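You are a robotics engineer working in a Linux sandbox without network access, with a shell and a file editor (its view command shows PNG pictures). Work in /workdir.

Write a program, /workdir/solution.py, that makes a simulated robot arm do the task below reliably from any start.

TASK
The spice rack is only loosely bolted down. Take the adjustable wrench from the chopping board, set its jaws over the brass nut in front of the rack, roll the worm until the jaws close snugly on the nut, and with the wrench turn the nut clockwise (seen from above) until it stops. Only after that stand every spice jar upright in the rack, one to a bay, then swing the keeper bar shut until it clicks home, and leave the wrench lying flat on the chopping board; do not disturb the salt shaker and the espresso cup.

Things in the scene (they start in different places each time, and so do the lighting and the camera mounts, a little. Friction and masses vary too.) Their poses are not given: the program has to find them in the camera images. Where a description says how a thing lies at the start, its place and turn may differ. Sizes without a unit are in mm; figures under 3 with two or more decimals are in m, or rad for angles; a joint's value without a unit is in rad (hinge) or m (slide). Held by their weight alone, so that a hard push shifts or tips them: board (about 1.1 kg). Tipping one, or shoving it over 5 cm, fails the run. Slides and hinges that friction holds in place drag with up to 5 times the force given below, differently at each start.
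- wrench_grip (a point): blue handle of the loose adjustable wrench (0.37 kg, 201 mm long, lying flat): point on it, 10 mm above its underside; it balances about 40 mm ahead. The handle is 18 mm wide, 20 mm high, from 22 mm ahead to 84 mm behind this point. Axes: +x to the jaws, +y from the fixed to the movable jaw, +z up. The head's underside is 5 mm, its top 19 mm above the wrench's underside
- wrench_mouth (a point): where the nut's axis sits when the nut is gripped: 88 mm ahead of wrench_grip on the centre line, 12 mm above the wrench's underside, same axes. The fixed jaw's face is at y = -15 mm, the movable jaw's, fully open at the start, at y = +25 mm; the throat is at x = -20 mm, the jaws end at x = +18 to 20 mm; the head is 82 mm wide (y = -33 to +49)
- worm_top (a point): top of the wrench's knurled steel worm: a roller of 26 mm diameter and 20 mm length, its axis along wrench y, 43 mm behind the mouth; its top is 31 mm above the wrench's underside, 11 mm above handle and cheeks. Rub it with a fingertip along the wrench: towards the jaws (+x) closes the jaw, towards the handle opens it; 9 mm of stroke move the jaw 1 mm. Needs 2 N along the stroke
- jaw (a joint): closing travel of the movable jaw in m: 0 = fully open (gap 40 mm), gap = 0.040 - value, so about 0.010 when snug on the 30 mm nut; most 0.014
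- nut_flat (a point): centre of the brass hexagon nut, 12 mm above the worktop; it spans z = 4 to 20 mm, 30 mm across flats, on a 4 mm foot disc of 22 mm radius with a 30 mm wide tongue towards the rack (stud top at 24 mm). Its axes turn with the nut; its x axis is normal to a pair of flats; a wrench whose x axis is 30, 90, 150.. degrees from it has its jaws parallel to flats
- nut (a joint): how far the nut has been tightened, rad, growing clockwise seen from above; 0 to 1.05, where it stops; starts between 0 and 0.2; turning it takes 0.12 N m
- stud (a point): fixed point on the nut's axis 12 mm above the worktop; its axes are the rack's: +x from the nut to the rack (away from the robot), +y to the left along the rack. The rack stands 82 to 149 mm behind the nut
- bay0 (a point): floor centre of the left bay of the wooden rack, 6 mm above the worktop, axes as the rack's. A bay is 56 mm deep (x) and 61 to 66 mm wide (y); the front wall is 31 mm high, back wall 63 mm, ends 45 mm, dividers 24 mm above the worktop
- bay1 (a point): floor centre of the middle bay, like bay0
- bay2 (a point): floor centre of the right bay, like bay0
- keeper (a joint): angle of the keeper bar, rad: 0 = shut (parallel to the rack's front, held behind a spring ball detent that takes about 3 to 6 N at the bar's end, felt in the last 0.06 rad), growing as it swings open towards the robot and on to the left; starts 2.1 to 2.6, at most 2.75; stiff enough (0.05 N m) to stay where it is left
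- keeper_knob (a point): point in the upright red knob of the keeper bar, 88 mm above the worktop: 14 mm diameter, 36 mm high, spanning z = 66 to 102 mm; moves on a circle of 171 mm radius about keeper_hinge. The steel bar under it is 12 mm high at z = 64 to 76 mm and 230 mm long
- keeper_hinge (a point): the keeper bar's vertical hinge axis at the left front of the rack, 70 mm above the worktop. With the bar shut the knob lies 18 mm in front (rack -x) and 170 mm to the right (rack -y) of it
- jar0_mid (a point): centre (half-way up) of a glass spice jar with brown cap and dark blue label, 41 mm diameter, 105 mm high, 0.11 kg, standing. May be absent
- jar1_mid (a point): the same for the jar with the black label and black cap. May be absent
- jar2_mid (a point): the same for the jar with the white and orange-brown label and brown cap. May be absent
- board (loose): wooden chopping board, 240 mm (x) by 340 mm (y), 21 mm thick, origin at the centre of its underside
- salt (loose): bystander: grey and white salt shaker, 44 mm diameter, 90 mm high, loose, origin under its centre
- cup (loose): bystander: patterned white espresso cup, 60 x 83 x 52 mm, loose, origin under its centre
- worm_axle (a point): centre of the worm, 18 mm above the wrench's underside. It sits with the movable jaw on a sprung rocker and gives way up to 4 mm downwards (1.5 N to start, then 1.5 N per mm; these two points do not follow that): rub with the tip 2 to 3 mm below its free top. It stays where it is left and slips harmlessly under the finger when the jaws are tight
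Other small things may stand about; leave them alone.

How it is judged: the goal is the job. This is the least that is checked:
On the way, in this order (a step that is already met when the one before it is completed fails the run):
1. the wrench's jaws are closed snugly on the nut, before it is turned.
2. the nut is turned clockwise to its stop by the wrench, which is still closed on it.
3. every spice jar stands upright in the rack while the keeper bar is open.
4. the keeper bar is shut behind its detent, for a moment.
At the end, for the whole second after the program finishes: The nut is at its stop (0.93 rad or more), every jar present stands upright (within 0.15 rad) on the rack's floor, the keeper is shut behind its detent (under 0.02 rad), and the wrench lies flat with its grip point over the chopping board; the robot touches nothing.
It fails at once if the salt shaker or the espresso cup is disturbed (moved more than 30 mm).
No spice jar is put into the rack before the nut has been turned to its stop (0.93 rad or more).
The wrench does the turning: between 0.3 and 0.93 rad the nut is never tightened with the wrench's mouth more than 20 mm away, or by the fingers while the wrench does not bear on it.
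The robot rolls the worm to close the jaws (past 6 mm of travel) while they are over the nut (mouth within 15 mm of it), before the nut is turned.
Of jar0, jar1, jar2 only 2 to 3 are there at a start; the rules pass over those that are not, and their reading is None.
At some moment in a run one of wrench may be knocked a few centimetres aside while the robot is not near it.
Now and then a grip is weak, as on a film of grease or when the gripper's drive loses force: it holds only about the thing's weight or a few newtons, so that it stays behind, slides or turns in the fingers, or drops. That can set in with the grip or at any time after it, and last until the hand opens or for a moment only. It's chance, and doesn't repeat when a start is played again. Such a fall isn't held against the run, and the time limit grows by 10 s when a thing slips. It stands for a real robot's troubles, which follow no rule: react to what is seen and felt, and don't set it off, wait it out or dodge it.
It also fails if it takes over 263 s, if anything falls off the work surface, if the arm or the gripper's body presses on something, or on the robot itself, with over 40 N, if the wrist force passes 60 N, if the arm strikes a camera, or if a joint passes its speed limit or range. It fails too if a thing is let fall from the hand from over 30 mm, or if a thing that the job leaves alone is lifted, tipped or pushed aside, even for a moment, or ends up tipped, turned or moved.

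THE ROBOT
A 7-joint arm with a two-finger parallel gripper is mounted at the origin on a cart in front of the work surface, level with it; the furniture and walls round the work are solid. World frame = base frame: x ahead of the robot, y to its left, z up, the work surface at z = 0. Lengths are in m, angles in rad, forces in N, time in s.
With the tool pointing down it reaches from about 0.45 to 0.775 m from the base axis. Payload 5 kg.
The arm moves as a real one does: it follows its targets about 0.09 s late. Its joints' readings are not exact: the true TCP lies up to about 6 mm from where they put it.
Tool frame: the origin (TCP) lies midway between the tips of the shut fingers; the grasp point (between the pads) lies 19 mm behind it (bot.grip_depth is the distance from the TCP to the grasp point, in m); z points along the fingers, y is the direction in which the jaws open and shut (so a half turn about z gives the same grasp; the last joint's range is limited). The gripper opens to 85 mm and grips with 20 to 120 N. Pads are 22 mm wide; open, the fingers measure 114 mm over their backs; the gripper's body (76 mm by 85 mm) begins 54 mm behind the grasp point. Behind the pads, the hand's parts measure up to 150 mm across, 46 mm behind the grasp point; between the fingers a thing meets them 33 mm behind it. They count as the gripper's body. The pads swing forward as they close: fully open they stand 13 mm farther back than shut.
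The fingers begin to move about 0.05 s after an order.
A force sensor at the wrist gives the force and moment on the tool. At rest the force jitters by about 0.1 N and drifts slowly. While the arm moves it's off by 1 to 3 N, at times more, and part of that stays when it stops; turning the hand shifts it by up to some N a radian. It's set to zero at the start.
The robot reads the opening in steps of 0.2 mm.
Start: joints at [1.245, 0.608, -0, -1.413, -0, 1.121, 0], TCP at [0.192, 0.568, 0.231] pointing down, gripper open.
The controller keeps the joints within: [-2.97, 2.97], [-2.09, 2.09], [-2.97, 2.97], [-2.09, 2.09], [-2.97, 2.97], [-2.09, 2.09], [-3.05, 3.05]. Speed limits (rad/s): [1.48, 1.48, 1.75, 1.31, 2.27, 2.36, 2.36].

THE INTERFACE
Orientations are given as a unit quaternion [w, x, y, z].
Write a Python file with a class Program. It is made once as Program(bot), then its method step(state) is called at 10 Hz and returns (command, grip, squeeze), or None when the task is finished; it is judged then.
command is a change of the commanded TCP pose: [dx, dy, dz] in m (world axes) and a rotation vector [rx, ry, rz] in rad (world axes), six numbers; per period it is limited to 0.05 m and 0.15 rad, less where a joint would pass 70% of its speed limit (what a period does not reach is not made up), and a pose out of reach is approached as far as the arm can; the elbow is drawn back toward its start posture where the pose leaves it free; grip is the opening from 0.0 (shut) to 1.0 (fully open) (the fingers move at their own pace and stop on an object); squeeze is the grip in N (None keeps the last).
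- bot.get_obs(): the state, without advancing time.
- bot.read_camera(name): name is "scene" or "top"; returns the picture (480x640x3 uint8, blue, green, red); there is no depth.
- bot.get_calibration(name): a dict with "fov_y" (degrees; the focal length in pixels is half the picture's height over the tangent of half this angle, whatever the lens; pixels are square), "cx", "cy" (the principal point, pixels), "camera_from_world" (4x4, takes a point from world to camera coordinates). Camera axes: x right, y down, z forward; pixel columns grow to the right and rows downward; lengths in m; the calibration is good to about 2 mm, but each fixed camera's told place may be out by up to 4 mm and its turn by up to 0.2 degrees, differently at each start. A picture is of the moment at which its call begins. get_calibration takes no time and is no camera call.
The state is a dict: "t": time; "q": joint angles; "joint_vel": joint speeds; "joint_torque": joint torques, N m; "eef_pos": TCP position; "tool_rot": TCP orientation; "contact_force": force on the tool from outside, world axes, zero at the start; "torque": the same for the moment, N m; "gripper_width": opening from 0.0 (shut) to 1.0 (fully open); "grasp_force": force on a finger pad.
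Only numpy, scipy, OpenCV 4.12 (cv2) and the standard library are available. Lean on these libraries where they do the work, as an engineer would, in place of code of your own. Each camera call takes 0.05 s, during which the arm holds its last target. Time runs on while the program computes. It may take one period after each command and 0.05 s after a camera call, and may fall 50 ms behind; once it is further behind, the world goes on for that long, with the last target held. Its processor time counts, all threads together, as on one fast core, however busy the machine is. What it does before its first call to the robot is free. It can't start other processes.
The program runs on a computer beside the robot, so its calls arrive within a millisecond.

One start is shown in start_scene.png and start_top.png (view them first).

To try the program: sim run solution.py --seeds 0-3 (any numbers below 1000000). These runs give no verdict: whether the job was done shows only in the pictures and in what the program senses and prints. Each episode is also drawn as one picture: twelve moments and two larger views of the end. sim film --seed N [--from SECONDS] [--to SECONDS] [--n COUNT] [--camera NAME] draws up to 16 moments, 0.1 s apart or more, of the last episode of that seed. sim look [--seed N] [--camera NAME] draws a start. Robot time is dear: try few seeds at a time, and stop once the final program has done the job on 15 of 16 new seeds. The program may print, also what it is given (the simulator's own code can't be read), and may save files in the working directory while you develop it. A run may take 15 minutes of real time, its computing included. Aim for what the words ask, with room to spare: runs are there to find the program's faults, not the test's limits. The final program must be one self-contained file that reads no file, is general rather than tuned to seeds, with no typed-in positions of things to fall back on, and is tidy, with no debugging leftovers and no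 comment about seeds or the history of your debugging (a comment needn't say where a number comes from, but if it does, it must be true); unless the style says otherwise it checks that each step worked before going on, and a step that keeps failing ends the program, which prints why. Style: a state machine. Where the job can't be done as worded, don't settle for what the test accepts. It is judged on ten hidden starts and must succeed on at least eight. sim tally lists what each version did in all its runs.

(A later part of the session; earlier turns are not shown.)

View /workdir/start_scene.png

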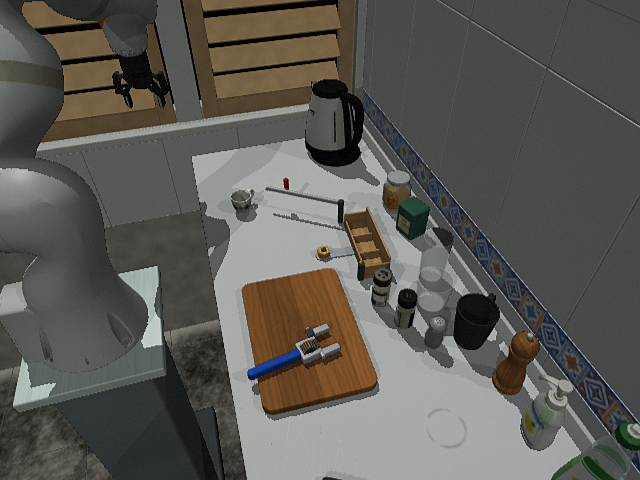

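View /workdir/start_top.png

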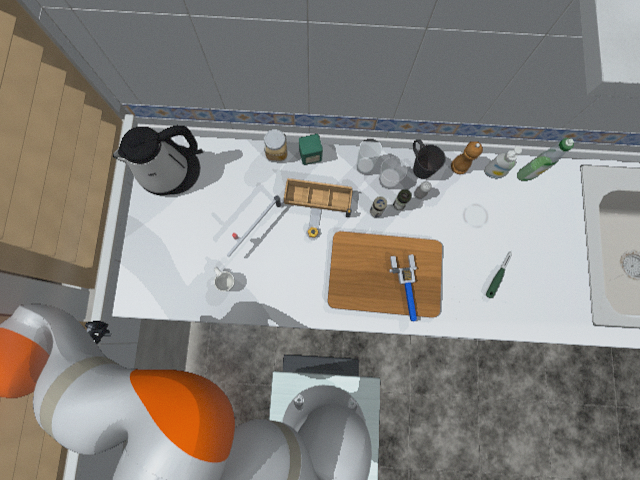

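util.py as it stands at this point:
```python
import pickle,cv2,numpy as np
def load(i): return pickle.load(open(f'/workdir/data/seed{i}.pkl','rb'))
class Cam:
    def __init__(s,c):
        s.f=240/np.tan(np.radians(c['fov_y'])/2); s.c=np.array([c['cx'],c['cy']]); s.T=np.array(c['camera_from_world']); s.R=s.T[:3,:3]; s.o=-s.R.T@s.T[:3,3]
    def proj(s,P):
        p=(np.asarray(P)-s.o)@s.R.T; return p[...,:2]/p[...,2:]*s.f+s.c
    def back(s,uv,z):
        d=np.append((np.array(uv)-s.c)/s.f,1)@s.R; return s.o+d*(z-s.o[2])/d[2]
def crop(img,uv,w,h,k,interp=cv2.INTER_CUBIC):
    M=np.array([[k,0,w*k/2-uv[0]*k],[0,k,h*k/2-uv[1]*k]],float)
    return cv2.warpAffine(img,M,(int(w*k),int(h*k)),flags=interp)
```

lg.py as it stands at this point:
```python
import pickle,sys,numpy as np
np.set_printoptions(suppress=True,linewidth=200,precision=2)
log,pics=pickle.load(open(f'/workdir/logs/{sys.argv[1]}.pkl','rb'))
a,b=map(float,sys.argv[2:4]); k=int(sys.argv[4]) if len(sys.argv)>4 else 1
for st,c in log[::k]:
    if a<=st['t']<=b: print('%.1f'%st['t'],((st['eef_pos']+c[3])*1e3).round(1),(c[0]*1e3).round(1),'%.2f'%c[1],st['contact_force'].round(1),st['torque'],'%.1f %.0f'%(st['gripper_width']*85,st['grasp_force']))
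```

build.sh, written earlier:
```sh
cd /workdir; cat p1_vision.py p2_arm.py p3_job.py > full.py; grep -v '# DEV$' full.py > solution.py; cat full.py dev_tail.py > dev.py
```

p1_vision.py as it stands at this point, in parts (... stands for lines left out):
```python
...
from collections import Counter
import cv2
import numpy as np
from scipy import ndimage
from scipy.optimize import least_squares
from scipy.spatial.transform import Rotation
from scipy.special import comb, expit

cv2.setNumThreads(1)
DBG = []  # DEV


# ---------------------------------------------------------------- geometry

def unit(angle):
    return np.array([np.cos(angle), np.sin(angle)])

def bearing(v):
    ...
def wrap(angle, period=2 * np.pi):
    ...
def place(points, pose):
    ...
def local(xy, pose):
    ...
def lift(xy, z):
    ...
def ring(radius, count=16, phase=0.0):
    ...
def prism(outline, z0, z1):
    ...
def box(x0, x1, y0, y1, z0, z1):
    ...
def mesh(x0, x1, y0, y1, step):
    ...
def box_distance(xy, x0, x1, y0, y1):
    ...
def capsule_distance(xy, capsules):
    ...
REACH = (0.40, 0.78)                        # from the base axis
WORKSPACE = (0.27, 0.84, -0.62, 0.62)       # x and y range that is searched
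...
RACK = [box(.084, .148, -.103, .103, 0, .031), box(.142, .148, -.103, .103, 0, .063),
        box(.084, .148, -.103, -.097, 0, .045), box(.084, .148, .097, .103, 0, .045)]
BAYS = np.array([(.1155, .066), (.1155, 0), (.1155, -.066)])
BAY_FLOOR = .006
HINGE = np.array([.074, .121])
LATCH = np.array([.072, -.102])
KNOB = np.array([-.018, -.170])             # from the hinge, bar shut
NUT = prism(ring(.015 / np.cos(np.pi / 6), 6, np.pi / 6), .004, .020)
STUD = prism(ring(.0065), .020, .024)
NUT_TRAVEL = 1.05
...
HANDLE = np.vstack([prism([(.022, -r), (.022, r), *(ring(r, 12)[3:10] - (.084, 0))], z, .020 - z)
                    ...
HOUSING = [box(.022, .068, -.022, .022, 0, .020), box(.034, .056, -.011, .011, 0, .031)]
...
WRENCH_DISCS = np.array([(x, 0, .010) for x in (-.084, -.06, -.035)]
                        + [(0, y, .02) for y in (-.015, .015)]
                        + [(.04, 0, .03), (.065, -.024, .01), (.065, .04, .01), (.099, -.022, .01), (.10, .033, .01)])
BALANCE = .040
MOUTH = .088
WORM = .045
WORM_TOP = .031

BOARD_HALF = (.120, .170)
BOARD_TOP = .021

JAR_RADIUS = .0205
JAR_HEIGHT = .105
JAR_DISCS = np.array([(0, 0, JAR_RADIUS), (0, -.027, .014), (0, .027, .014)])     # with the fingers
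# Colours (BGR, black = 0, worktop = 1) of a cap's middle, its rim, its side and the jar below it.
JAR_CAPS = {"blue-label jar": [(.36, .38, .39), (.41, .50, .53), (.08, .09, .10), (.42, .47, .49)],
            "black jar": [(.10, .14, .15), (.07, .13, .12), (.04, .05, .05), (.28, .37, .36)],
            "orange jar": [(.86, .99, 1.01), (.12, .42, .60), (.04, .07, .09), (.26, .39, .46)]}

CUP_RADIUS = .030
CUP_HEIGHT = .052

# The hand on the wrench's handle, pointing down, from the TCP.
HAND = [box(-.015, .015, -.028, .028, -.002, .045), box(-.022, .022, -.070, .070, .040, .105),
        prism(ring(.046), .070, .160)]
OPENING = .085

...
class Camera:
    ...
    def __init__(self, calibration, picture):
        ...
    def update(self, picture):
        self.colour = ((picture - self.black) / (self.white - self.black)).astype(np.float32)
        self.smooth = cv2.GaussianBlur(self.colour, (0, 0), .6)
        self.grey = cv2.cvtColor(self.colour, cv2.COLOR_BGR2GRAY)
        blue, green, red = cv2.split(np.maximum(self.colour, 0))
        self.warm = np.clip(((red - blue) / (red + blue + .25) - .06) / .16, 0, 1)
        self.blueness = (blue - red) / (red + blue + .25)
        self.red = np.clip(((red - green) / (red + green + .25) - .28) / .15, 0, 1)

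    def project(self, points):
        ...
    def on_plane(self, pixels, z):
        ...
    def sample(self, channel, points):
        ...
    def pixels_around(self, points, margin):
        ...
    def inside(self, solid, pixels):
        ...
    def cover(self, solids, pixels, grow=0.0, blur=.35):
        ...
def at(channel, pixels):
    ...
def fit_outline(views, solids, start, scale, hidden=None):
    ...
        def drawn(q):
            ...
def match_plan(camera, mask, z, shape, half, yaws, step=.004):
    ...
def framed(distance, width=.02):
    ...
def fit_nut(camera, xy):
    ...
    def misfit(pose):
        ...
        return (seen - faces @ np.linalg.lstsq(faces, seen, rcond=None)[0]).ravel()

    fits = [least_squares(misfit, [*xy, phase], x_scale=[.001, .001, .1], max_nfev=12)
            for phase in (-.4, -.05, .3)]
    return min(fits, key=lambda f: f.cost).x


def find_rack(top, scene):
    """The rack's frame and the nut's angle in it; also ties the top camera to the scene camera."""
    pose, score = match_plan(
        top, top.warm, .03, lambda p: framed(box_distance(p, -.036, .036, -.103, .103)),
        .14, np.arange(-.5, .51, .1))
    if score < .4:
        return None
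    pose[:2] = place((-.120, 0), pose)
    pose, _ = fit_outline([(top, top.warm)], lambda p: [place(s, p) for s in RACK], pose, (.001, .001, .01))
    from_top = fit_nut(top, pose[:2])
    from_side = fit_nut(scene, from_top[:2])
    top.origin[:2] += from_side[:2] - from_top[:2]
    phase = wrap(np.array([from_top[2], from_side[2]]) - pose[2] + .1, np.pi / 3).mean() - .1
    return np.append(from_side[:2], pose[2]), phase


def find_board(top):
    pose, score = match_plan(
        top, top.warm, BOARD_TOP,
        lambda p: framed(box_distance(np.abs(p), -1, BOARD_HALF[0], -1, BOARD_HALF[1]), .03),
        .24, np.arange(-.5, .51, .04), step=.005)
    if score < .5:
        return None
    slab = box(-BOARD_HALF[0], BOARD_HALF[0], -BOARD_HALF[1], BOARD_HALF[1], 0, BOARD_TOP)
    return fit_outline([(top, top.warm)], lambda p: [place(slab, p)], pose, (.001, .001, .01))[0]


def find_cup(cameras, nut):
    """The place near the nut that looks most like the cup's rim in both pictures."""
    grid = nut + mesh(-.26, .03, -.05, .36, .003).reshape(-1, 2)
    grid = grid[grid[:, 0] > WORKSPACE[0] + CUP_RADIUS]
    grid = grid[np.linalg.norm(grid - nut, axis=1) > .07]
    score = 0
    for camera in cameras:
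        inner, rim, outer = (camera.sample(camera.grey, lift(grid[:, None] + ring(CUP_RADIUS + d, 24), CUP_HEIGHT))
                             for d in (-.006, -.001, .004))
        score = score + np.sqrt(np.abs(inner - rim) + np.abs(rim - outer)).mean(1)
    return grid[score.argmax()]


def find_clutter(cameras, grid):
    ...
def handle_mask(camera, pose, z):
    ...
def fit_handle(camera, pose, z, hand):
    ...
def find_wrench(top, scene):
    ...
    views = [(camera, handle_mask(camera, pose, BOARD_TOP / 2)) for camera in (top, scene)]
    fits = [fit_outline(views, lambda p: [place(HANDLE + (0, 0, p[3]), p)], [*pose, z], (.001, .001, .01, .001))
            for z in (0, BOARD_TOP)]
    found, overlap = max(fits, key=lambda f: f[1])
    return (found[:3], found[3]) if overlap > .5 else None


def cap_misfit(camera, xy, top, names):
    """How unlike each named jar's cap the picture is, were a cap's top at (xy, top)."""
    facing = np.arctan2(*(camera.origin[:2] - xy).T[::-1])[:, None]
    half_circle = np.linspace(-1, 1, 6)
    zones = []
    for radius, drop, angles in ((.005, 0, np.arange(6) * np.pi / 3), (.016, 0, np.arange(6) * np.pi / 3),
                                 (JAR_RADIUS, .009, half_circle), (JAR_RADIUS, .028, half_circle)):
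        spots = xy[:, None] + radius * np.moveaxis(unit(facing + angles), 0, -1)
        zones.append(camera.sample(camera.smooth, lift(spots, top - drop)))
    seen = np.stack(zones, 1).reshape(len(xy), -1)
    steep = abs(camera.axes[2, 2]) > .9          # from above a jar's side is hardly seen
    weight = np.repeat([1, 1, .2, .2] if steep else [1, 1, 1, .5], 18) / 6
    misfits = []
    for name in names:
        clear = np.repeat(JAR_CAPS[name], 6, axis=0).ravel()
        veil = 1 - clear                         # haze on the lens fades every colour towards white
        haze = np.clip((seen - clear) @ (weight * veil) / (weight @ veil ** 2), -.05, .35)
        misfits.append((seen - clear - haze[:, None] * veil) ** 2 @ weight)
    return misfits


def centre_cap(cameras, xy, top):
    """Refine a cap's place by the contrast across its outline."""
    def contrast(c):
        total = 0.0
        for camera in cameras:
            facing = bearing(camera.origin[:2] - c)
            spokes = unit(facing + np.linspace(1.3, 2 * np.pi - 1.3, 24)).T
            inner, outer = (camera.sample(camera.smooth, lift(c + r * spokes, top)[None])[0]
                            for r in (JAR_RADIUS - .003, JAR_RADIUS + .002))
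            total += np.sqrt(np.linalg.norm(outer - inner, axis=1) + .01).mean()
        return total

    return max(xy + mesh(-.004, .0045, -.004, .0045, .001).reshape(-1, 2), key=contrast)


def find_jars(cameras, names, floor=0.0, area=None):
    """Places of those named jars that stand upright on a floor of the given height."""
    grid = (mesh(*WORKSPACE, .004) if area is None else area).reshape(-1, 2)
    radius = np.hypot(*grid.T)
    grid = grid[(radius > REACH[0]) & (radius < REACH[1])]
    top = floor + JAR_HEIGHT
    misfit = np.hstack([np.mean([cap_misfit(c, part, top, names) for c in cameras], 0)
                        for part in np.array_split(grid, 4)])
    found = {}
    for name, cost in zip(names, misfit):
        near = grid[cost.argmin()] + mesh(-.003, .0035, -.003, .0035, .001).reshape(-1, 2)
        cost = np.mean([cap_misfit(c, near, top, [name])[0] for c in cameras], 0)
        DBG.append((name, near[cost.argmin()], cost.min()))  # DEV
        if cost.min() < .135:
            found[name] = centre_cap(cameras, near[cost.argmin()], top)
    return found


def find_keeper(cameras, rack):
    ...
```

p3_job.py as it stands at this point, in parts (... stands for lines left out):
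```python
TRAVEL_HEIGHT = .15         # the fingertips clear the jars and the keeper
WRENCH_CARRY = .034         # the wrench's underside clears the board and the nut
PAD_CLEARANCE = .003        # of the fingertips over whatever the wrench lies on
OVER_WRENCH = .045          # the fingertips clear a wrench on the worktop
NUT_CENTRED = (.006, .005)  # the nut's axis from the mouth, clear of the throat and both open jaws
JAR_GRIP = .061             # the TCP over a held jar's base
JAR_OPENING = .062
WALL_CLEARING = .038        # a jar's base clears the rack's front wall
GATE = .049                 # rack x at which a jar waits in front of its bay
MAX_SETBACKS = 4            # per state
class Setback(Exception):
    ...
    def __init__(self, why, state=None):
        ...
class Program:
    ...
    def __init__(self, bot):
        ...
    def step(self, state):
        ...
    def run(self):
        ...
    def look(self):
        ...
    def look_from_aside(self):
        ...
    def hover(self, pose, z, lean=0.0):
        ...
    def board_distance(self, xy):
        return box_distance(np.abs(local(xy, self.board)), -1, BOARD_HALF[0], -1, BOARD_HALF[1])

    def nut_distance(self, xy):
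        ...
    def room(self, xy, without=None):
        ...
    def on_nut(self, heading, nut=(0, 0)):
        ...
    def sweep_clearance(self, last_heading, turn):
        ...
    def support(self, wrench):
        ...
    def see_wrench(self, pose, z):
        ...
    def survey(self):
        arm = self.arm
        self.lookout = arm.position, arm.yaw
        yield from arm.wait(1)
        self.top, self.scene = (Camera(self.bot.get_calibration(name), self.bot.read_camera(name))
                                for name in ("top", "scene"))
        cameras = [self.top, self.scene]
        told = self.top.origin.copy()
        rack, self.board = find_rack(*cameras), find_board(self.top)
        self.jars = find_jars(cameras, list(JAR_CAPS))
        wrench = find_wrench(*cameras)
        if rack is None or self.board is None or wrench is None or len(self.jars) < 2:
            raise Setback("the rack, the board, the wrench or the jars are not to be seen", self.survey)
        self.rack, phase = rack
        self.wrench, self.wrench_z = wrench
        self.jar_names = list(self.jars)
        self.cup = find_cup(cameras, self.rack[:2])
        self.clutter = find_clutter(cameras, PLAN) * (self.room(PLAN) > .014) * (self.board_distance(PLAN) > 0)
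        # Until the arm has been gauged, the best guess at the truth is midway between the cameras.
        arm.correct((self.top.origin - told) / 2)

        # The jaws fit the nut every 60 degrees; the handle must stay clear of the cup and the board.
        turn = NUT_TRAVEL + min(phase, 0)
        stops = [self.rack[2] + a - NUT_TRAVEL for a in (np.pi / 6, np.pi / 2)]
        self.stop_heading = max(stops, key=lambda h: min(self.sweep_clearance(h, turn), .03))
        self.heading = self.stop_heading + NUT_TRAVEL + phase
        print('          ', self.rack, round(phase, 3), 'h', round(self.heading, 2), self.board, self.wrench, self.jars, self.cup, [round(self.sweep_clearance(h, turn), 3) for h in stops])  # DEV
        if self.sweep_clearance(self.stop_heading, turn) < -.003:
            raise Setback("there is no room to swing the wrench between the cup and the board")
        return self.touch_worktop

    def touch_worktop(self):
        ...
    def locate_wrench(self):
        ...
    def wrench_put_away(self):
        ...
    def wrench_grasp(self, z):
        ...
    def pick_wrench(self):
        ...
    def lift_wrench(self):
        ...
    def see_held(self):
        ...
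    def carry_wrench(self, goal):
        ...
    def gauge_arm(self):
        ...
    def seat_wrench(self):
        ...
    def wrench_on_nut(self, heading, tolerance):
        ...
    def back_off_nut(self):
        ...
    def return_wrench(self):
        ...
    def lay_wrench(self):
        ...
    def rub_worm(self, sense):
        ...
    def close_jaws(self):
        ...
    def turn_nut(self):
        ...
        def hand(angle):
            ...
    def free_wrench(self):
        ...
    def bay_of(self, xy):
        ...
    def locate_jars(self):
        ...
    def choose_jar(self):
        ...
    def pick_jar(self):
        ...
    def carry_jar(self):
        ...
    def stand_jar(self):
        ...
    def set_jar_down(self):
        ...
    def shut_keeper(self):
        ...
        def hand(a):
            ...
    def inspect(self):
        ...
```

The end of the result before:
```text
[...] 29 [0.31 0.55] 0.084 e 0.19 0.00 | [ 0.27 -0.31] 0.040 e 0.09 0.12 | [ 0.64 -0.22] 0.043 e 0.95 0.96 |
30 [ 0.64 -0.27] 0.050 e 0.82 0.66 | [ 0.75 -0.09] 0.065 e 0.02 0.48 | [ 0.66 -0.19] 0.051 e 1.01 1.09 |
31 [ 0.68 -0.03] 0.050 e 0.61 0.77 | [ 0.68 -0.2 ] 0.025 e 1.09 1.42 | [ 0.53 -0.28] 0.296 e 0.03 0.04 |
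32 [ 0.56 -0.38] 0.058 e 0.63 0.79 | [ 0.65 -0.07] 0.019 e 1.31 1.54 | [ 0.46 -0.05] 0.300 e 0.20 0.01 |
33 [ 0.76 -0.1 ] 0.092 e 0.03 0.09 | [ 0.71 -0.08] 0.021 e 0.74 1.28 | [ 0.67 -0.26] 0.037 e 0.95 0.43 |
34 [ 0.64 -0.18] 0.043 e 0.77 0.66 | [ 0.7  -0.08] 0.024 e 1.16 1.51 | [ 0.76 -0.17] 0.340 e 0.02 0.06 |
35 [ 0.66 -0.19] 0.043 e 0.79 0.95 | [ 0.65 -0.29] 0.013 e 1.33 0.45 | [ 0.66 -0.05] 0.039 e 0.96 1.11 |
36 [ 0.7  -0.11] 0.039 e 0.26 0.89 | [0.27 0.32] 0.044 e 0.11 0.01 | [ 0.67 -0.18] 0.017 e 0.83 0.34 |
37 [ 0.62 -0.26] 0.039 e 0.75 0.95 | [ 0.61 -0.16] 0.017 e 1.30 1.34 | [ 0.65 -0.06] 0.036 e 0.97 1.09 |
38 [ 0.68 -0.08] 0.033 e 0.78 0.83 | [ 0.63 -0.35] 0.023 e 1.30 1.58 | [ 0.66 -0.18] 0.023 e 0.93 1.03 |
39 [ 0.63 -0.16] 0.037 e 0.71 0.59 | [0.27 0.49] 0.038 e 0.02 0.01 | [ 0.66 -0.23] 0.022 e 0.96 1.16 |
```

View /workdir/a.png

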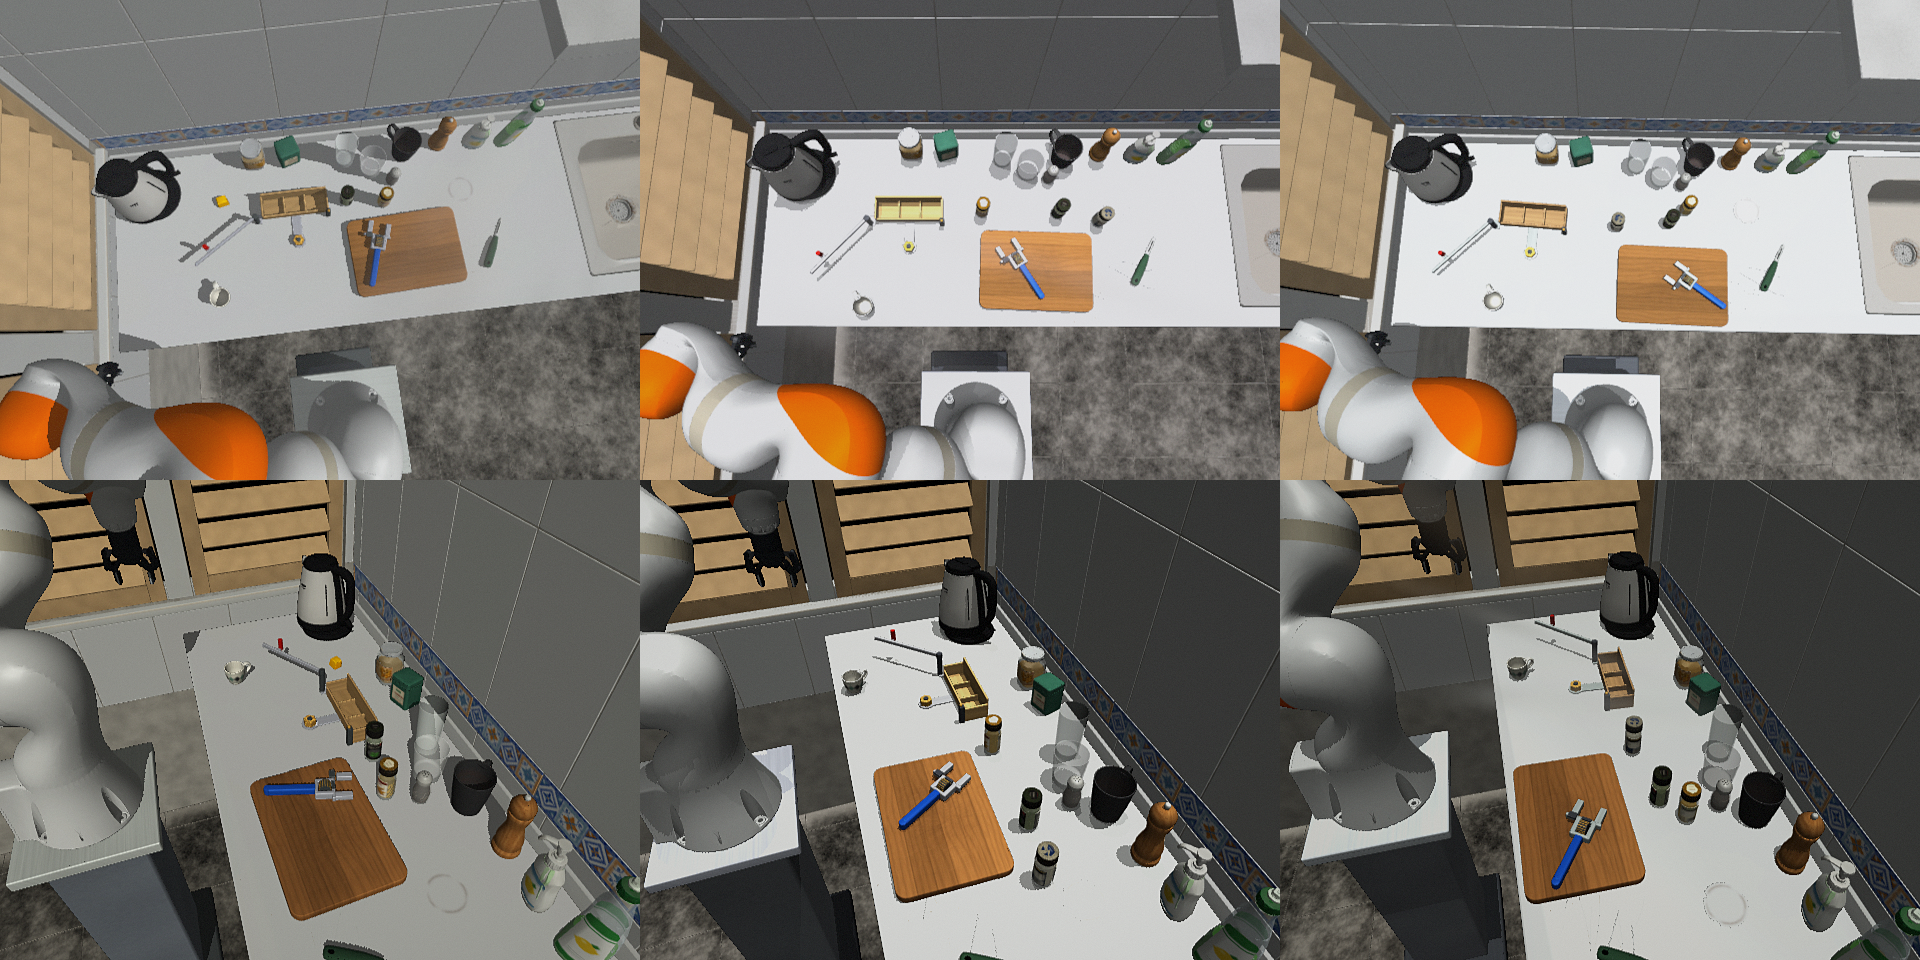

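```bash
cd /workdir; python3 - <<'E'
s=open('p1_vision.py').read()
a=s.index('def cap_misfit'); b=s.index('def centre_cap')
s=s[:a]+'''def cap_misfit(camera, xy, top, names):
    """How unlike each named jar's cap the picture is, were a cap's top at (xy, top)."""
    facing = np.arctan2(*(camera.origin[:2] - xy).T[::-1])[:, None]

    def arc(radius, drop, angles):
        spots = xy[:, None] + radius * np.moveaxis(unit(facing + angles), 0, -1)
        return camera.sample(camera.smooth, lift(spots, top - drop))

    circle, near_side = np.arange(6) * np.pi / 3, np.linspace(-1, 1, 6)
    middle = np.hstack([arc(.004, 0, circle), arc(.008, 0, circle + .5)])
    rim = arc(.016, 0, circle)
    zones = np.stack([middle[:, :6], rim, arc(JAR_RADIUS, .009, near_side), arc(JAR_RADIUS, .028, near_side)], 1)
    seen = zones.reshape(len(xy), -1)
    tints = np.c_[(middle[..., 2] - middle[..., 0]).min(1), (rim[..., 2] - rim[..., 0]).mean(1)]
    outline = np.linalg.norm(arc(.025, 0, circle[1:]) - rim[:, 1:], axis=2).mean(1)
    steep = abs(camera.axes[2, 2]) > .9          # from above a jar's side is hardly seen
    weight = np.repeat([1, 1, .2, .2] if steep else [1, 1, 1, .5], 18) / 6
    misfits = []
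    for name in names:
        colours, tint, least_outline = JAR_CAPS[name]
        clear = np.repeat(colours, 6, axis=0).ravel()
        veil = 1 - clear                         # haze on the lens fades every colour towards white
        haze = np.clip((seen - clear) @ (weight * veil) / (weight @ veil ** 2), -.05, .3)
        misfits.append((seen - clear - haze[:, None] * veil) ** 2 @ weight + .3 * haze ** 2
                       + ((tints - np.outer(1 - haze, tint)) ** 2).sum(1) * .2 / (np.square(tint).sum() + .02)
                       + np.maximum(least_outline - outline, 0) ** 2)
        DBG2.append((name, tints, outline))  # DEV
    return misfits


'''+s[b:]
a=s.index('# Colours (BGR'); b=s.index('\nCUP_RADIUS')
s=s[:a]+'''# Per jar: the colours (BGR, black = 0, worktop = 1) of its cap's middle, rim and side and of the jar below;
# red minus blue at the cap's bluest spot and on its rim; the least contrast across the cap's outline.
JAR_CAPS = {
    "blue-label jar": ([(.36, .38, .39), (.41, .50, .53), (.08, .09, .10), (.42, .47, .49)], (-.13, .12), .2),
    "black jar": ([(.10, .14, .15), (.07, .13, .12), (.04, .05, .05), (.28, .37, .36)], (.02, .05), .7),
    "orange jar": ([(.86, .99, 1.01), (.12, .42, .60), (.04, .07, .09), (.26, .39, .46)], (.10, .48), .5)}
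'''+s[b:]
s=s.replace("DBG = []  # DEV\n","DBG = []; DBG2 = []  # DEV\n")
s=s.replace("grid = grid[(radius > REACH[0]) & (radius < REACH[1])]","grid = grid[(radius > REACH[0]) & (radius < REACH[1]) & (grid[:, 0] > WORKSPACE[0] + .06)]")
s=s.replace('''def find_rack(top, scene):
    """The rack's frame and the nut's angle in it; also ties the top camera to the scene camera."""
    pose, score = match_plan(
        top, top.warm, .03, lambda p: framed(box_distance(p, -.036, .036, -.103, .103)),
        .14, np.arange(-.5, .51, .1))
    if score < .4:''','''def find_rack(top, scene, board):
    """The rack's frame and the nut's angle in it; also ties the top camera to the scene camera."""
    wood = top.warm.copy()
    wood[tuple(top.pixels_around(place(BOARD, board), 1).T[::-1])] = 0
    pose, score = match_plan(top, wood, .03, lambda p: framed(box_distance(p, -.036, .036, -.103, .103)),
                             .14, np.arange(-.5, .51, .1))
    if score < .25:''')
s=s.replace("fit_outline([(top, top.warm)], lambda p: [place(s, p) for s in RACK]","fit_outline([(top, wood)], lambda p: [place(s, p) for s in RACK]")
s=s.replace("    slab = box(-BOARD_HALF[0], BOARD_HALF[0], -BOARD_HALF[1], BOARD_HALF[1], 0, BOARD_TOP)\n","").replace("place(slab, p)","place(BOARD, p)")
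s=s.replace("BOARD_HALF = (.120, .170)\nBOARD_TOP = .021\n","BOARD_PLAN = (-.120, .120, -.170, .170)\nBOARD_TOP = .021\nBOARD = box(*BOARD_PLAN, 0, BOARD_TOP)\n")
s=s.replace('''    pose, score = match_plan(
        top, top.warm, BOARD_TOP,
        lambda p: framed(box_distance(np.abs(p), -1, BOARD_HALF[0], -1, BOARD_HALF[1]), .03),
        .24, np.arange(-.5, .51, .04), step=.005)''','''    pose, score = match_plan(top, top.warm, BOARD_TOP, lambda p: framed(box_distance(p, *BOARD_PLAN), .03),
                             .24, np.arange(-.5, .51, .04), step=.005)''')
s=s.replace('''        self.warm = np.clip(((red - blue) / (red + blue + .25) - .06) / .16, 0, 1)
        self.blueness = (blue - red) / (red + blue + .25)
''','''        self.blueness = (blue - red) / (red + blue + .25)
        self.warm = np.clip((-self.blueness - .05) / .12, 0, 1)
''')
open('p1_vision.py','w').write(s)
s=open('p3_job.py').read()
s=s.replace("box_distance(np.abs(local(xy, self.board)), -1, BOARD_HALF[0], -1, BOARD_HALF[1])","box_distance(local(xy, self.board), *BOARD_PLAN)")
s=s.replace("        rack, self.board = find_rack(*cameras), find_board(self.top)\n","        board = find_board(self.top)\n        rack = None if board is None else find_rack(*cameras, board)\n")
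s=s.replace("if rack is None or self.board is None or wrench","if rack is None or wrench")
s=s.replace("        self.rack, phase = rack\n","        self.rack, phase = rack\n        tie = self.top.origin - told\n        self.board = board + tie\n")
s=s.replace("arm.correct((self.top.origin - told) / 2)","arm.correct(tie / 2)")
open('p3_job.py','w').write(s)
E
cat > t15.py <<'E'
from util import load,crop
from p1_vision import *
import p1_vision as V,time
np.set_printoptions(suppress=True,linewidth=200)
def haze(im,uv,a,sig=35):
    v,u=np.mgrid[:480,:640]; w=a*np.exp(-((u-uv[0])**2+(v-uv[1])**2)/(2*sig**2))[...,None]
    return (im*(1-w)+225*w).astype(np.uint8)
N=[2,2,2,2,3,2,2,2,2,3,3,2,3,3,2,2,2,2,2,2,2,3,3,3,3,3,3,2,2,2,2,2,2,2,2,3,2,3,3,3]
names=list(JAR_CAPS); tr={n:[] for n in names}; fa={n:[] for n in names}; hz={n:[] for n in names}; ft={n:[] for n in names}
for s in range(40):
    d=load(s); T=Camera(d['top'][1],d['top'][0]); S=Camera(d['scene'][1],d['scene'][0]); o=T.origin.copy(); b=find_board(T); rack,ph=find_rack(T,S,b)
    V.DBG.clear(); t=time.time(); J=find_jars([T,S],names); t=time.time()-t; D=sorted(V.DBG,key=lambda x:x[2])
    for n,p,c in D[N[s]:]: fa[n].append(c)
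    for n,p,c in D[:N[s]]:
        tr[n].append(c)
        for C,k in((T,'top'),(S,'scene')):
            V.DBG2.clear(); cap_misfit(C,p[None],.105,[n]); ft[n].append([*V.DBG2[0][1][0],V.DBG2[0][2][0]])
        C,k=((T,'top'),(S,'scene'))[s%2]
        C.update(haze(d[k][0],C.project(lift(p,.1)),.3)); V.DBG.clear(); find_jars([T,S],[n]); hz[n].append(V.DBG[0][2] if np.linalg.norm(V.DBG[0][1]-p)<.005 else 9); C.update(d[k][0])
    V.DBG2.clear()
    for C,k in((T,'top'),(S,'scene')):
        C.update(haze(d[k][0],C.project(lift(rack,.0)),.3)); sv=T.origin.copy(); T.origin=o.copy(); r2=find_rack(T,S,b); e=np.array([*(r2[0]-rack)*1e3,(r2[1]-ph)*1e3,*(T.origin-sv)[:2]*1e3]); T.origin=sv; C.update(d[k][0])
        if (abs(e)>[.7,.7,10,25,.7,.7]).any(): print(s,k,e.round(1))
print(t)
for n in names: print(n,'true',np.sort(tr[n])[-4:].round(3),'hazed',np.sort(hz[n])[-4:].round(3),'false',np.sort(fa[n])[:4].round(3),np.percentile(ft[n],[5,50,95],axis=0).T.round(2).tolist())
E
OMP_NUM_THREADS=1 python3 t15.py
```

```text
0.22465205192565918
blue-label jar true [0.066 0.069 0.096 0.103] hazed [0.075 0.1   0.103 0.112] false [0.141 0.196 0.214 0.221] [[-0.17, -0.14, -0.11], [0.1, 0.13, 0.16], [0.33, 0.65, 0.82]]
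black jar true [0.036 0.045 0.058 0.068] hazed [0.09  0.092 0.101 0.11 ] false [0.283 0.318 0.331 0.337] [[0.02, 0.03, 0.04], [0.03, 0.04, 0.06], [0.74, 1.24, 1.47]]
orange jar true [0.063 0.068 0.069 0.099] hazed [0.073 0.076 0.103 0.119] false [0.39  0.465 0.469 0.473] [[0.02, 0.12, 0.23], [0.39, 0.45, 0.51], [0.68, 0.86, 1.07]]
```

```bash
cd /workdir; sed -i 's/\.sum(1) \* \.2 \/ (np.square/.sum(1) * .5 \/ (np.square/; s/cost.min() < .135/cost.min() < .19/' p1_vision.py; OMP_NUM_THREADS=1 python3 t15.py; sh build.sh; sim run dev.py --seeds 12
```

```text
0.2190251350402832
blue-label jar true [0.075 0.109 0.127 0.141] hazed [0.109 0.118 0.136 9.   ] false [0.228 0.282 0.304 0.317] [[-0.18, -0.14, -0.11], [0.1, 0.13, 0.16], [0.33, 0.65, 0.82]]
black jar true [0.045 0.048 0.061 0.07 ] hazed [0.098 0.113 0.117 0.119] false [0.302 0.371 0.401 0.448] [[0.02, 0.03, 0.04], [0.03, 0.04, 0.06], [0.74, 1.24, 1.47]]
orange jar true [0.074 0.085 0.087 0.119] hazed [0.079 0.092 0.111 0.134] false [0.401 0.492 0.496 0.512] [[0.02, 0.12, 0.23], [0.39, 0.45, 0.51], [0.68, 0.86, 1.07]]
seed 12: ran (134.5 s, 1.25 s of it while the program computed)
  peaks (forces smoothed over 0.04 s; joint_speed as a share of its limit): {'wrist_N': 29.66, 'joint_speed': 0.51}
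  printed:
       0.0 s  survey
               [ 0.5145  0.24   -0.0694] -0.139 h 1.36 [ 0.4183 -0.2031 -0.0337] [ 0.4056 -0.2826  0.9396] {'blue-label jar': array([ 0.604, -0.031]), 'black jar': array([ 0.617, -0.197]), 'orange jar': array([ 0.661, -0.251])} [0.3595 0.334 ] [np.float64(-0.03), np.float64(0.072)]
       0.1 s  touch_worktop
       6.7 s  pick_wrench
              see [-0.   0.5  1.3] 0.91
      11.7 s  lift_wrench
              see [ 0.4 -0.5 -1.1] 0.91
      13.0 s  gauge_arm
              gap 0.02 lean 0.0
              see [-1.  -0.1 12.7] 0.9
              gap 0.03 lean 0.0
              see [-0.9 -3.1 17.4] 0.86
              fit [ 1.0063 -0.2125 -2.482 ] [1.19] [ 1.3724 -3.1525 -3.3138]
      18.8 s  seat_wrench
              down 0.003602427170123254
              felt 8.400608680915738
              felt 3.592409601123857
              see [ 1.   2.4 -5.8] 0.88
      26.1 s  close_jaws
              rub [-3.3 -2.6 -3.4 -3.1 -2.9 -2.1] [5.2 5.1 5.  5.2 5.1 4.4]
              see [ 1.2  2.9 -4.3] 0.87
              rub [-2.8 -2.2 -2.8 -2.3 -2.4 -2.3] [4.9 5.1 4.4 4.5 5.  3.4]
              see [ 1.2  2.9 -4.6] 0.87
              rub [-2.8 -2.5 -3.  -3.1 -3.2 -1.8] [5.2 5.1 5.  5.2 5.2 3.8]
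              see [ 1.2  2.9 -4.5] 0.87
              rub [-3.  -2.6 -2.3 -2.5 -1.8 -1.7] [5.2 5.8 5.4 5.2 4.6 4.5]
              see [ 1.4  2.3 -3.5] 0.88
              rub [-5.5 -8.7 -7.6 -8.  -7.1 -3.9] [6.2 7.  7.6 6.3 6.6 3.8]
              see [ -1.5   3.4 -32.2] 0.86
      35.5 s  turn_nut
              stop -0.099 4.0 [ 7.7  7.7  8.9 10.2 10.  10.1 10.7 11.4]
              see [ 1.8  2.4 -2.5] 0.89
      46.1 s  free_wrench
              rub [2.4 1.3 1.9 1.8 1.7 1.6] [3.5 3.7 3.1 3.3 3.4 3.6]
              see [-19.4  -9.4   3.2] 0.88
              rub [3.  2.3 1.4 1.7 1.3 1.9] [3.  3.  2.4 2.8 3.  2.5]
              see [-18.7  -9.5  12.3] 0.87
      51.7 s  lift_wrench
              see [ 0.3  0.3 -8.1] 0.9
      53.5 s  return_wrench
              gap 0.049 lean 0.0
      57.2 s  lay_wrench
              see [-0.1  1.8  9.9] 0.91
      59.9 s  choose_jar
               blue-label jar 0.0 0.0 1.06 -0.006
               black jar -0.61 0.04 1.77 -0.006
               orange jar -0.61 0.04 1.95 -0.006
      60.3 s  pick_jar
      64.5 s  carry_jar
      72.9 s  stand_jar
              floor 0.0007162808564731282 0.03999180327868852
      76.4 s  choose_jar
               black jar -0.61 0.04 1.19 -0.006
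               orange jar -0.61 0.04 1.23 -0.006
      76.6 s  pick_jar
      82.4 s  carry_jar
      91.1 s  stand_jar
              floor 0.00031640530463172833 0.03999180327868852
      94.7 s  choose_jar
               orange jar 0.0 0.03 1.0 -0.006
      94.8 s  pick_jar
     100.1 s  carry_jar
     108.8 s  stand_jar
              floor -0.000366414366617579 0.03999180327868852
     112.6 s  choose_jar
     112.6 s  locate_jars
               {'blue-label jar': array([0.1164, 0.0701]), 'black jar': array([ 0.1146, -0.0009]), 'orange jar': array([ 0.1156, -0.0649])}
     115.4 s  shut_keeper
              keeper 2.316187016668684 -0.03400000000000014 [ 0.3  0.5  0.5  0.5  0.4  0.2 -0.   0.4 -0.2  0.5  0.4  0.2  0.3  0.3  0.4  0.6  0.5  0.5  0.4  0.3  0.   0.3  0.9  0.3  0.7  5.   5.4  5.4  5.   4.6  3.7  2.5  2.1  0.5 -0.2 -0.7 -0.5 -0.2  4.5
      9.4 14.1 19.2]
     129.9 s  inspect
               -0.007733475387624431 (array([ 0.4117, -0.2   ,  0.4114]), np.float64(0.022057880789931865))
              done: nut tight, jars racked, keeper shut, wrench on the board
    log 0.03611
seed 12 drawn, picture: /workdir/pics/film_44_12.png
1 run
```

View /workdir/pics/film_44_12.png

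```bash
cd /workdir; python3 lg.py 0.03611 37 45.5 2; python3 lg.py 0.03611 64 76 3
```

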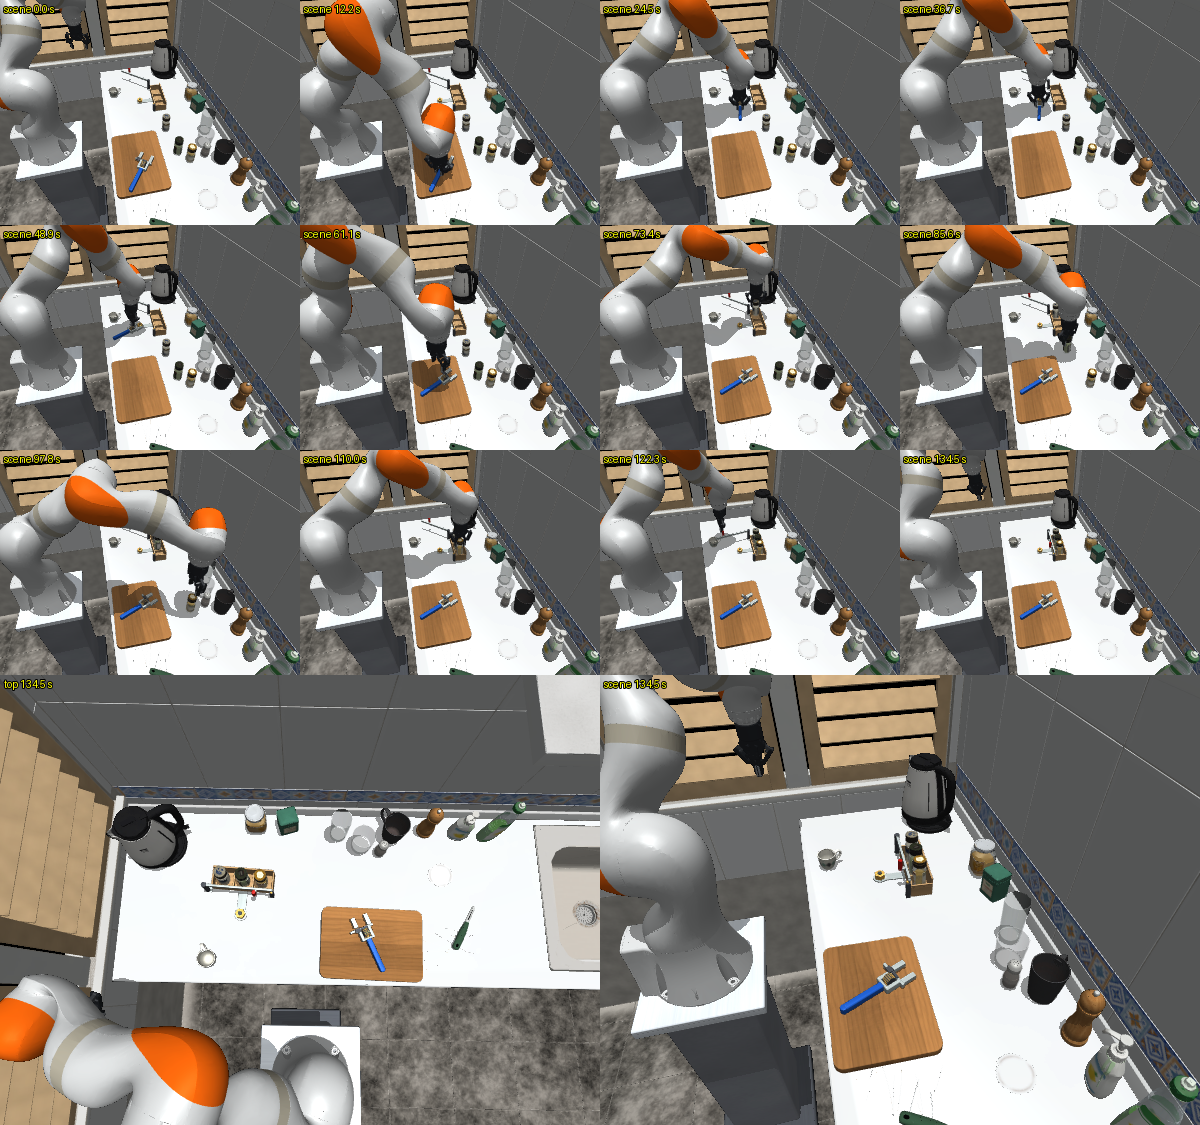

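```text
37.1 [494.7 157.3   6.6] [494.8 157.3   5. ] 1.33 [-0.2  1.   0.1] [-0.03 -0.01  0.  ] 32.0 0
37.3 [494.8 157.3   5. ] [494.8 157.3   5. ] 1.33 [-0.2 -0.3  0.2] [ 0.01 -0.01  0.03] 25.9 0
37.5 [494.8 157.3   5. ] [494.8 157.3   5. ] 1.33 [-0.6 -0.   0.1] [0.01 0.01 0.01] 25.9 0
37.7 [494.6 157.4   5. ] [494.2 157.5   5. ] 1.33 [-0.3 -0.1  0.4] [ 0.02 -0.01  0.  ] 25.9 0
37.9 [492.6 157.9   5. ] [491.5 158.1   5. ] 1.33 [-0.5 -0.3 -0.3] [-0.01 -0.02  0.01] 25.9 0
38.1 [490.6 158.4   5. ] [489.3 158.8   5. ] 1.31 [ 2.9 -0.9 -1.6] [-0.26 -0.68 -0.02] 25.9 2
38.3 [487.7 159.3   5.1] [486.1 159.8   5. ] 1.27 [ 4.1 -1.8 -1.9] [-0.42 -0.91 -0.01] 25.9 2
38.5 [484.5 160.4   5.1] [482.9 161.    5. ] 1.23 [ 4.  -2.1 -2.3] [-0.39 -0.9  -0.01] 25.9 2
38.7 [481.4 161.8   5.1] [479.8 162.4   5. ] 1.19 [ 4.1 -1.3 -1.9] [-0.29 -0.93  0.  ] 25.9 2
38.9 [478.3 163.2   5.1] [476.7 163.8   5. ] 1.15 [ 3.8 -1.2 -1.6] [-0.23 -0.95  0.01] 25.9 2
39.1 [475.2 164.7   5.1] [473.7 165.4   5. ] 1.11 [ 3.9 -0.8 -2.4] [-0.24 -0.95  0.01] 25.9 2
39.3 [472.3 166.4   5.1] [470.7 167.1   5. ] 1.07 [ 4.6 -1.3 -1.9] [-0.2  -0.94  0.01] 25.9 2
39.5 [469.4 168.2   5.1] [467.8 168.9   5. ] 1.03 [ 4.1 -0.3 -2.6] [-0.18 -0.96  0.  ] 25.9 2
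39.7 [466.5 170.    5.1] [465.  170.8   5. ] 0.99 [ 4.  -0.8 -2. ] [-0.18 -0.98  0.02] 25.9 2
39.9 [463.8 172.    5.1] [462.3 172.9   5. ] 0.95 [ 4.1 -0.5 -2.2] [-0.17 -0.96  0.02] 25.9 2
40.1 [461.1 174.1   5.1] [459.7 175.    5. ] 0.91 [ 4.2 -0.5 -2.5] [-0.16 -0.98  0.02] 25.9 2
40.3 [458.5 176.3   5.1] [457.1 177.2   5. ] 0.87 [ 4.2 -1.  -2.7] [-0.17 -1.    0.07] 25.9 2
40.5 [456.  178.7   5.1] [454.6 179.6   5. ] 0.83 [ 4.5 -1.4 -2.1] [-0.14 -0.98  0.05] 25.9 2
40.7 [453.6 181.1   5.1] [452.3 182.    5. ] 0.79 [ 4.5 -0.7 -2.4] [-0.18 -1.    0.06] 25.9 2
40.9 [451.3 183.6   5.1] [450.  184.6   5. ] 0.75 [ 3.9 -0.7 -2.6] [-0.21 -1.05  0.07] 25.9 2
41.1 [449.1 186.1   5.1] [447.8 187.2   5. ] 0.71 [ 4.4 -1.1 -2.5] [-0.22 -1.03  0.07] 25.9 2
41.3 [447.  188.8   5.1] [445.8 189.9   5. ] 0.67 [ 4.7 -0.7 -1.4] [-0.23 -0.99  0.04] 25.9 2
41.5 [445.  191.6   5.1] [443.8 192.7   5. ] 0.63 [ 4.2 -1.7 -2.5] [-0.27 -1.02  0.05] 25.9 2
41.7 [443.2 194.4   5.1] [442.  195.5   5. ] 0.59 [ 4.5 -1.9 -1.9] [-0.26 -1.04  0.08] 25.9 2
41.9 [441.4 197.3   5.1] [440.3 198.5   5. ] 0.55 [ 5.1 -1.6 -2.6] [-0.3  -1.02  0.06] 25.9 2
42.1 [440.4 199.    5.1] [439.8 199.4   5. ] 0.54 [ 4.1 -1.3 -2.5] [-0.29 -1.05  0.09] 25.9 2
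42.3 [439.9 199.9   5.1] [439.3 200.3   5. ] 0.53 [ 4.  -1.6 -1.8] [-0.31 -1.    0.07] 25.9 2
42.5 [439.5 200.8   5.1] [438.8 201.2   5. ] 0.51 [ 3.9 -1.5 -2.3] [-0.3  -1.04  0.09] 25.9 2
42.7 [439.  201.7   5.1] [438.4 202.1   5. ] 0.50 [ 4.3 -2.  -2. ] [-0.32 -1.03  0.07] 25.9 2
42.9 [438.6 202.6   5.1] [437.9 203.    5. ] 0.49 [ 4.4 -2.  -2.5] [-0.36 -1.03  0.04] 25.9 2
43.1 [438.1 203.5   5.1] [437.5 203.9   5. ] 0.48 [ 4.7 -1.7 -2.5] [-0.36 -1.02  0.07] 25.9 2
43.3 [437.7 204.4   5.1] [437.1 204.9   5. ] 0.47 [ 4.6 -1.9 -2.4] [-0.36 -1.03  0.06] 25.9 2
43.5 [437.3 205.3   5.1] [436.7 205.8   5. ] 0.45 [ 4.8 -1.8 -2.4] [-0.37 -1.    0.06] 25.9 2
43.7 [436.8 206.3   5.1] [436.2 206.7   5. ] 0.44 [ 4.5 -1.8 -1.6] [-0.37 -1.03  0.05] 25.9 2
43.9 [436.4 207.2   5.1] [435.9 207.7   5. ] 0.43 [ 4.3 -2.  -2.4] [-0.43 -1.03  0.09] 25.9 2
44.1 [436.  208.1   5. ] [435.5 208.6   5. ] 0.42 [ 5.3 -3.3 -2.3] [-0.74 -1.09  0.06] 25.9 3
44.3 [435.7 208.9   5. ] [435.1 209.6   5. ] 0.41 [ 4.2 -5.2 -1.7] [-1.03 -1.05  0.1 ] 26.1 3
44.5 [435.3 209.8   5. ] [434.7 210.5   5. ] 0.39 [ 4.5 -6.5 -1.4] [-1.34 -1.06  0.1 ] 26.1 4
44.7 [435.  210.6   5. ] [434.4 211.5   5. ] 0.38 [ 5.6 -7.4 -1.6] [-1.65 -1.23  0.1 ] 26.1 5
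44.9 [434.6 211.5   5. ] [434.1 212.4   5. ] 0.37 [ 5.7 -8.5 -1.3] [-1.87 -1.25  0.1 ] 26.1 5
45.1 [434.3 212.4   5. ] [433.7 213.4   5. ] 0.36 [ 6.2 -9.1 -1.2] [-1.98 -1.34  0.09] 26.1 6
45.3 [434.1 212.8   5. ] [434.1 212.3   5. ] 0.37 [ 2.7 -7.5 -1. ] [-1.59 -0.86  0.09] 26.1 4
64.3 [604. -31.  61.] [604. -31.  61.] 0.00 [-0.2  0.1  0.7] [ 0.   -0.03  0.01] 41.4 0
64.6 [603.9 -31.   61.8] [604.  -31.   63.6] 0.00 [-0.2  0.4 -1.7] [-0.01 -0.01  0.02] 40.0 22
64.9 [604.  -31.   70.8] [604. -31.  71.] 0.00 [-0.7  0.3 -0.6] [-0.02 -0.04  0.02] 40.0 22
65.2 [603.5 -30.2  71. ] [603.1 -29.2  71. ] 0.00 [-0.5 -0.3 -1.1] [-0.02 -0.03  0.02] 40.0 22
65.5 [599.8 -23.1  70.9] [598.3 -20.2  71. ] 0.01 [-0.2 -0.7 -1.5] [ 0.02 -0.01  0.01] 40.0 22
65.8 [591.6  -9.5  71. ] [588.9  -5.3  71. ] 0.02 [ 0.1  0.4 -1. ] [-0.01 -0.02  0.01] 40.0 22
66.1 [578.6   8.9  71. ] [574.6  14.1  71. ] 0.05 [-0.6 -0.2 -1. ] [-0.01 -0.02  0.02] 40.0 22
66.4 [561.3  30.9  71. ] [556.4  36.9  71. ] 0.11 [-0.2 -0.6 -1.1] [-0.01 -0.02  0.03] 40.0 22
66.7 [541.1  55.8  71. ] [535.6  62.6  71. ] 0.18 [-0.2 -0.  -1.6] [-0.03 -0.02  0.01] 40.0 22
67.0 [519.6  83.5  71. ] [514.1  90.9  71. ] 0.29 [ 0.   0.3 -1.2] [-0.02 -0.04  0.01] 40.0 22
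67.3 [499.1 113.6  71. ] [494.2 121.7  71. ] 0.42 [-0.4  0.2 -0.9] [ 0.02 -0.02  0.02] 40.0 22
67.6 [481.7 145.9  71. ] [477.8 154.4  71. ] 0.58 [-0.3  0.3 -1. ] [-0.01 -0.02  0.03] 40.0 22
67.9 [469.7 179.6  71. ] [467.6 188.3  71. ] 0.77 [-0.5  0.6 -2.4] [-0.01 -0.02  0.02] 40.0 22
68.2 [465.  213.3  71. ] [465.  221.8  71. ] 0.96 [-0.9 -0.3 -1.4] [ 0.   -0.01  0.01] 40.0 22
68.5 [469.  245.1  71. ] [471.3 252.7  71. ] 1.15 [-0.9 -0.4 -0.6] [ 0.01 -0.03  0.03] 40.0 22
68.8 [481.8 272.4  71. ] [486.1 278.5  71. ] 1.31 [-1.5 -0.6 -1.3] [ 0.   -0.02  0.01] 40.0 22
69.1 [501.8 292.4  71. ] [507.6 296.3  71. ] 1.43 [-0.6  0.6 -0.4] [ 0.02 -0.04  0.02] 40.0 22
69.4 [525.2 303.3  71. ] [531.1 304.7  71. ] 1.50 [-0.5  0.5 -1.3] [-0.02 -0.02  0.  ] 40.0 22
69.7 [546.4 305.7  70.9] [551.  305.6  71. ] 1.51 [-0.7  0.4 -1.2] [-0.01 -0.03 -0.  ] 40.0 22
70.0 [561.  304.   70.9] [563.6 303.5  71. ] 1.51 [-0.6  0.2 -1. ] [-0.01 -0.03 -0.  ] 40.0 22
70.3 [567.5 302.5  70.9] [568.  302.4  71. ] 1.50 [-0.4  0.5 -1.3] [ 0.   -0.04  0.  ] 40.0 22
70.6 [567.9 302.4  71. ] [568.  302.4  71. ] 1.50 [-0.6  0.4 -1.1] [-0.01 -0.03  0.01] 40.0 22
70.9 [567.9 302.4  79.9] [568.  302.4  85. ] 1.50 [ 0.3 -0.1 -1.1] [-0.   -0.02  0.01] 40.0 22
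71.2 [568.  302.4  97.1] [568.  302.4  99. ] 1.50 [-0.5  0.3 -1. ] [-0.01 -0.03  0.  ] 40.0 22
71.5 [571.3 302.2  99. ] [573.5 302.   99. ] 1.50 [-1.  -0.2 -1. ] [-0.01 -0.04  0.02] 40.0 22
71.8 [583.  301.4  99. ] [586.9 301.1  99. ] 1.50 [-1.   0.5 -0.4] [-0.04 -0.04  0.01] 40.0 22
72.1 [599.6 300.2  99. ] [604.1 299.9  99. ] 1.50 [-0.1  0.3 -1.1] [ 0.01 -0.04  0.01] 40.0 22
72.4 [616.5 299.   98.9] [620.5 298.8  99. ] 1.50 [-0.7  0.5 -0.7] [-0.   -0.02  0.01] 40.0 22
72.7 [629.4 298.1  98.9] [631.8 298.   99. ] 1.50 [ 0.  -0.2 -1.3] [-0.01 -0.03 -0.02] 40.0 22
73.0 [634.2 297.8  98.9] [634.3 297.8  99. ] 1.50 [-0.6  0.3 -0.7] [-0.01 -0.03 -0.  ] 40.0 22
73.3 [634.3 297.8  96.6] [634.3 297.8  95.1] 1.50 [-0.2  0.1 -0.9] [ 0.   -0.01  0.01] 40.0 22
73.6 [634.3 297.8  90.8] [634.3 297.8  89.3] 1.50 [-0.4  0.1 -1. ] [ 0.01 -0.04  0.01] 40.0 22
73.9 [634.3 297.8  85. ] [634.3 297.8  83.5] 1.50 [-0.3 -0.3 -0.9] [ 0.01 -0.01 -0.01] 40.0 22
74.2 [634.3 297.8  79.2] [634.3 297.8  77.7] 1.50 [-0.4  0.1 -0.8] [ 0.02 -0.03  0.01] 40.0 22
74.5 [634.3 297.8  73.4] [634.3 297.8  71.9] 1.50 [-0.7  0.5 -0.6] [ 0.01  0.   -0.01] 40.0 22
74.8 [634.3 297.8  69.5] [634.3 297.8  69.3] 1.50 [-0.9  0.2 -1. ] [-0.01 -0.02 -0.  ] 40.0 22
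75.1 [634.3 297.8  68.4] [634.3 297.8  68.1] 1.50 [-0.7 -0.4 -0.8] [-0.   -0.01 -0.  ] 40.0 22
75.4 [634.3 297.8  67.8] [634.3 297.8  68.2] 1.50 [-0.7 -0.3  0.3] [-0.03  0.09  0.01] 40.0 22
75.7 [634.3 297.8  68.2] [634.3 297.8  68.2] 1.50 [-0.6  0.1  0.1] [-0.01 -0.01  0.  ] 55.9 0
76.0 [634.1 297.7  78.4] [634.3 297.8  89.4] 1.50 [-0.3  0.1 -1.3] [-0.01 -0.03  0.  ] 55.9 0
```

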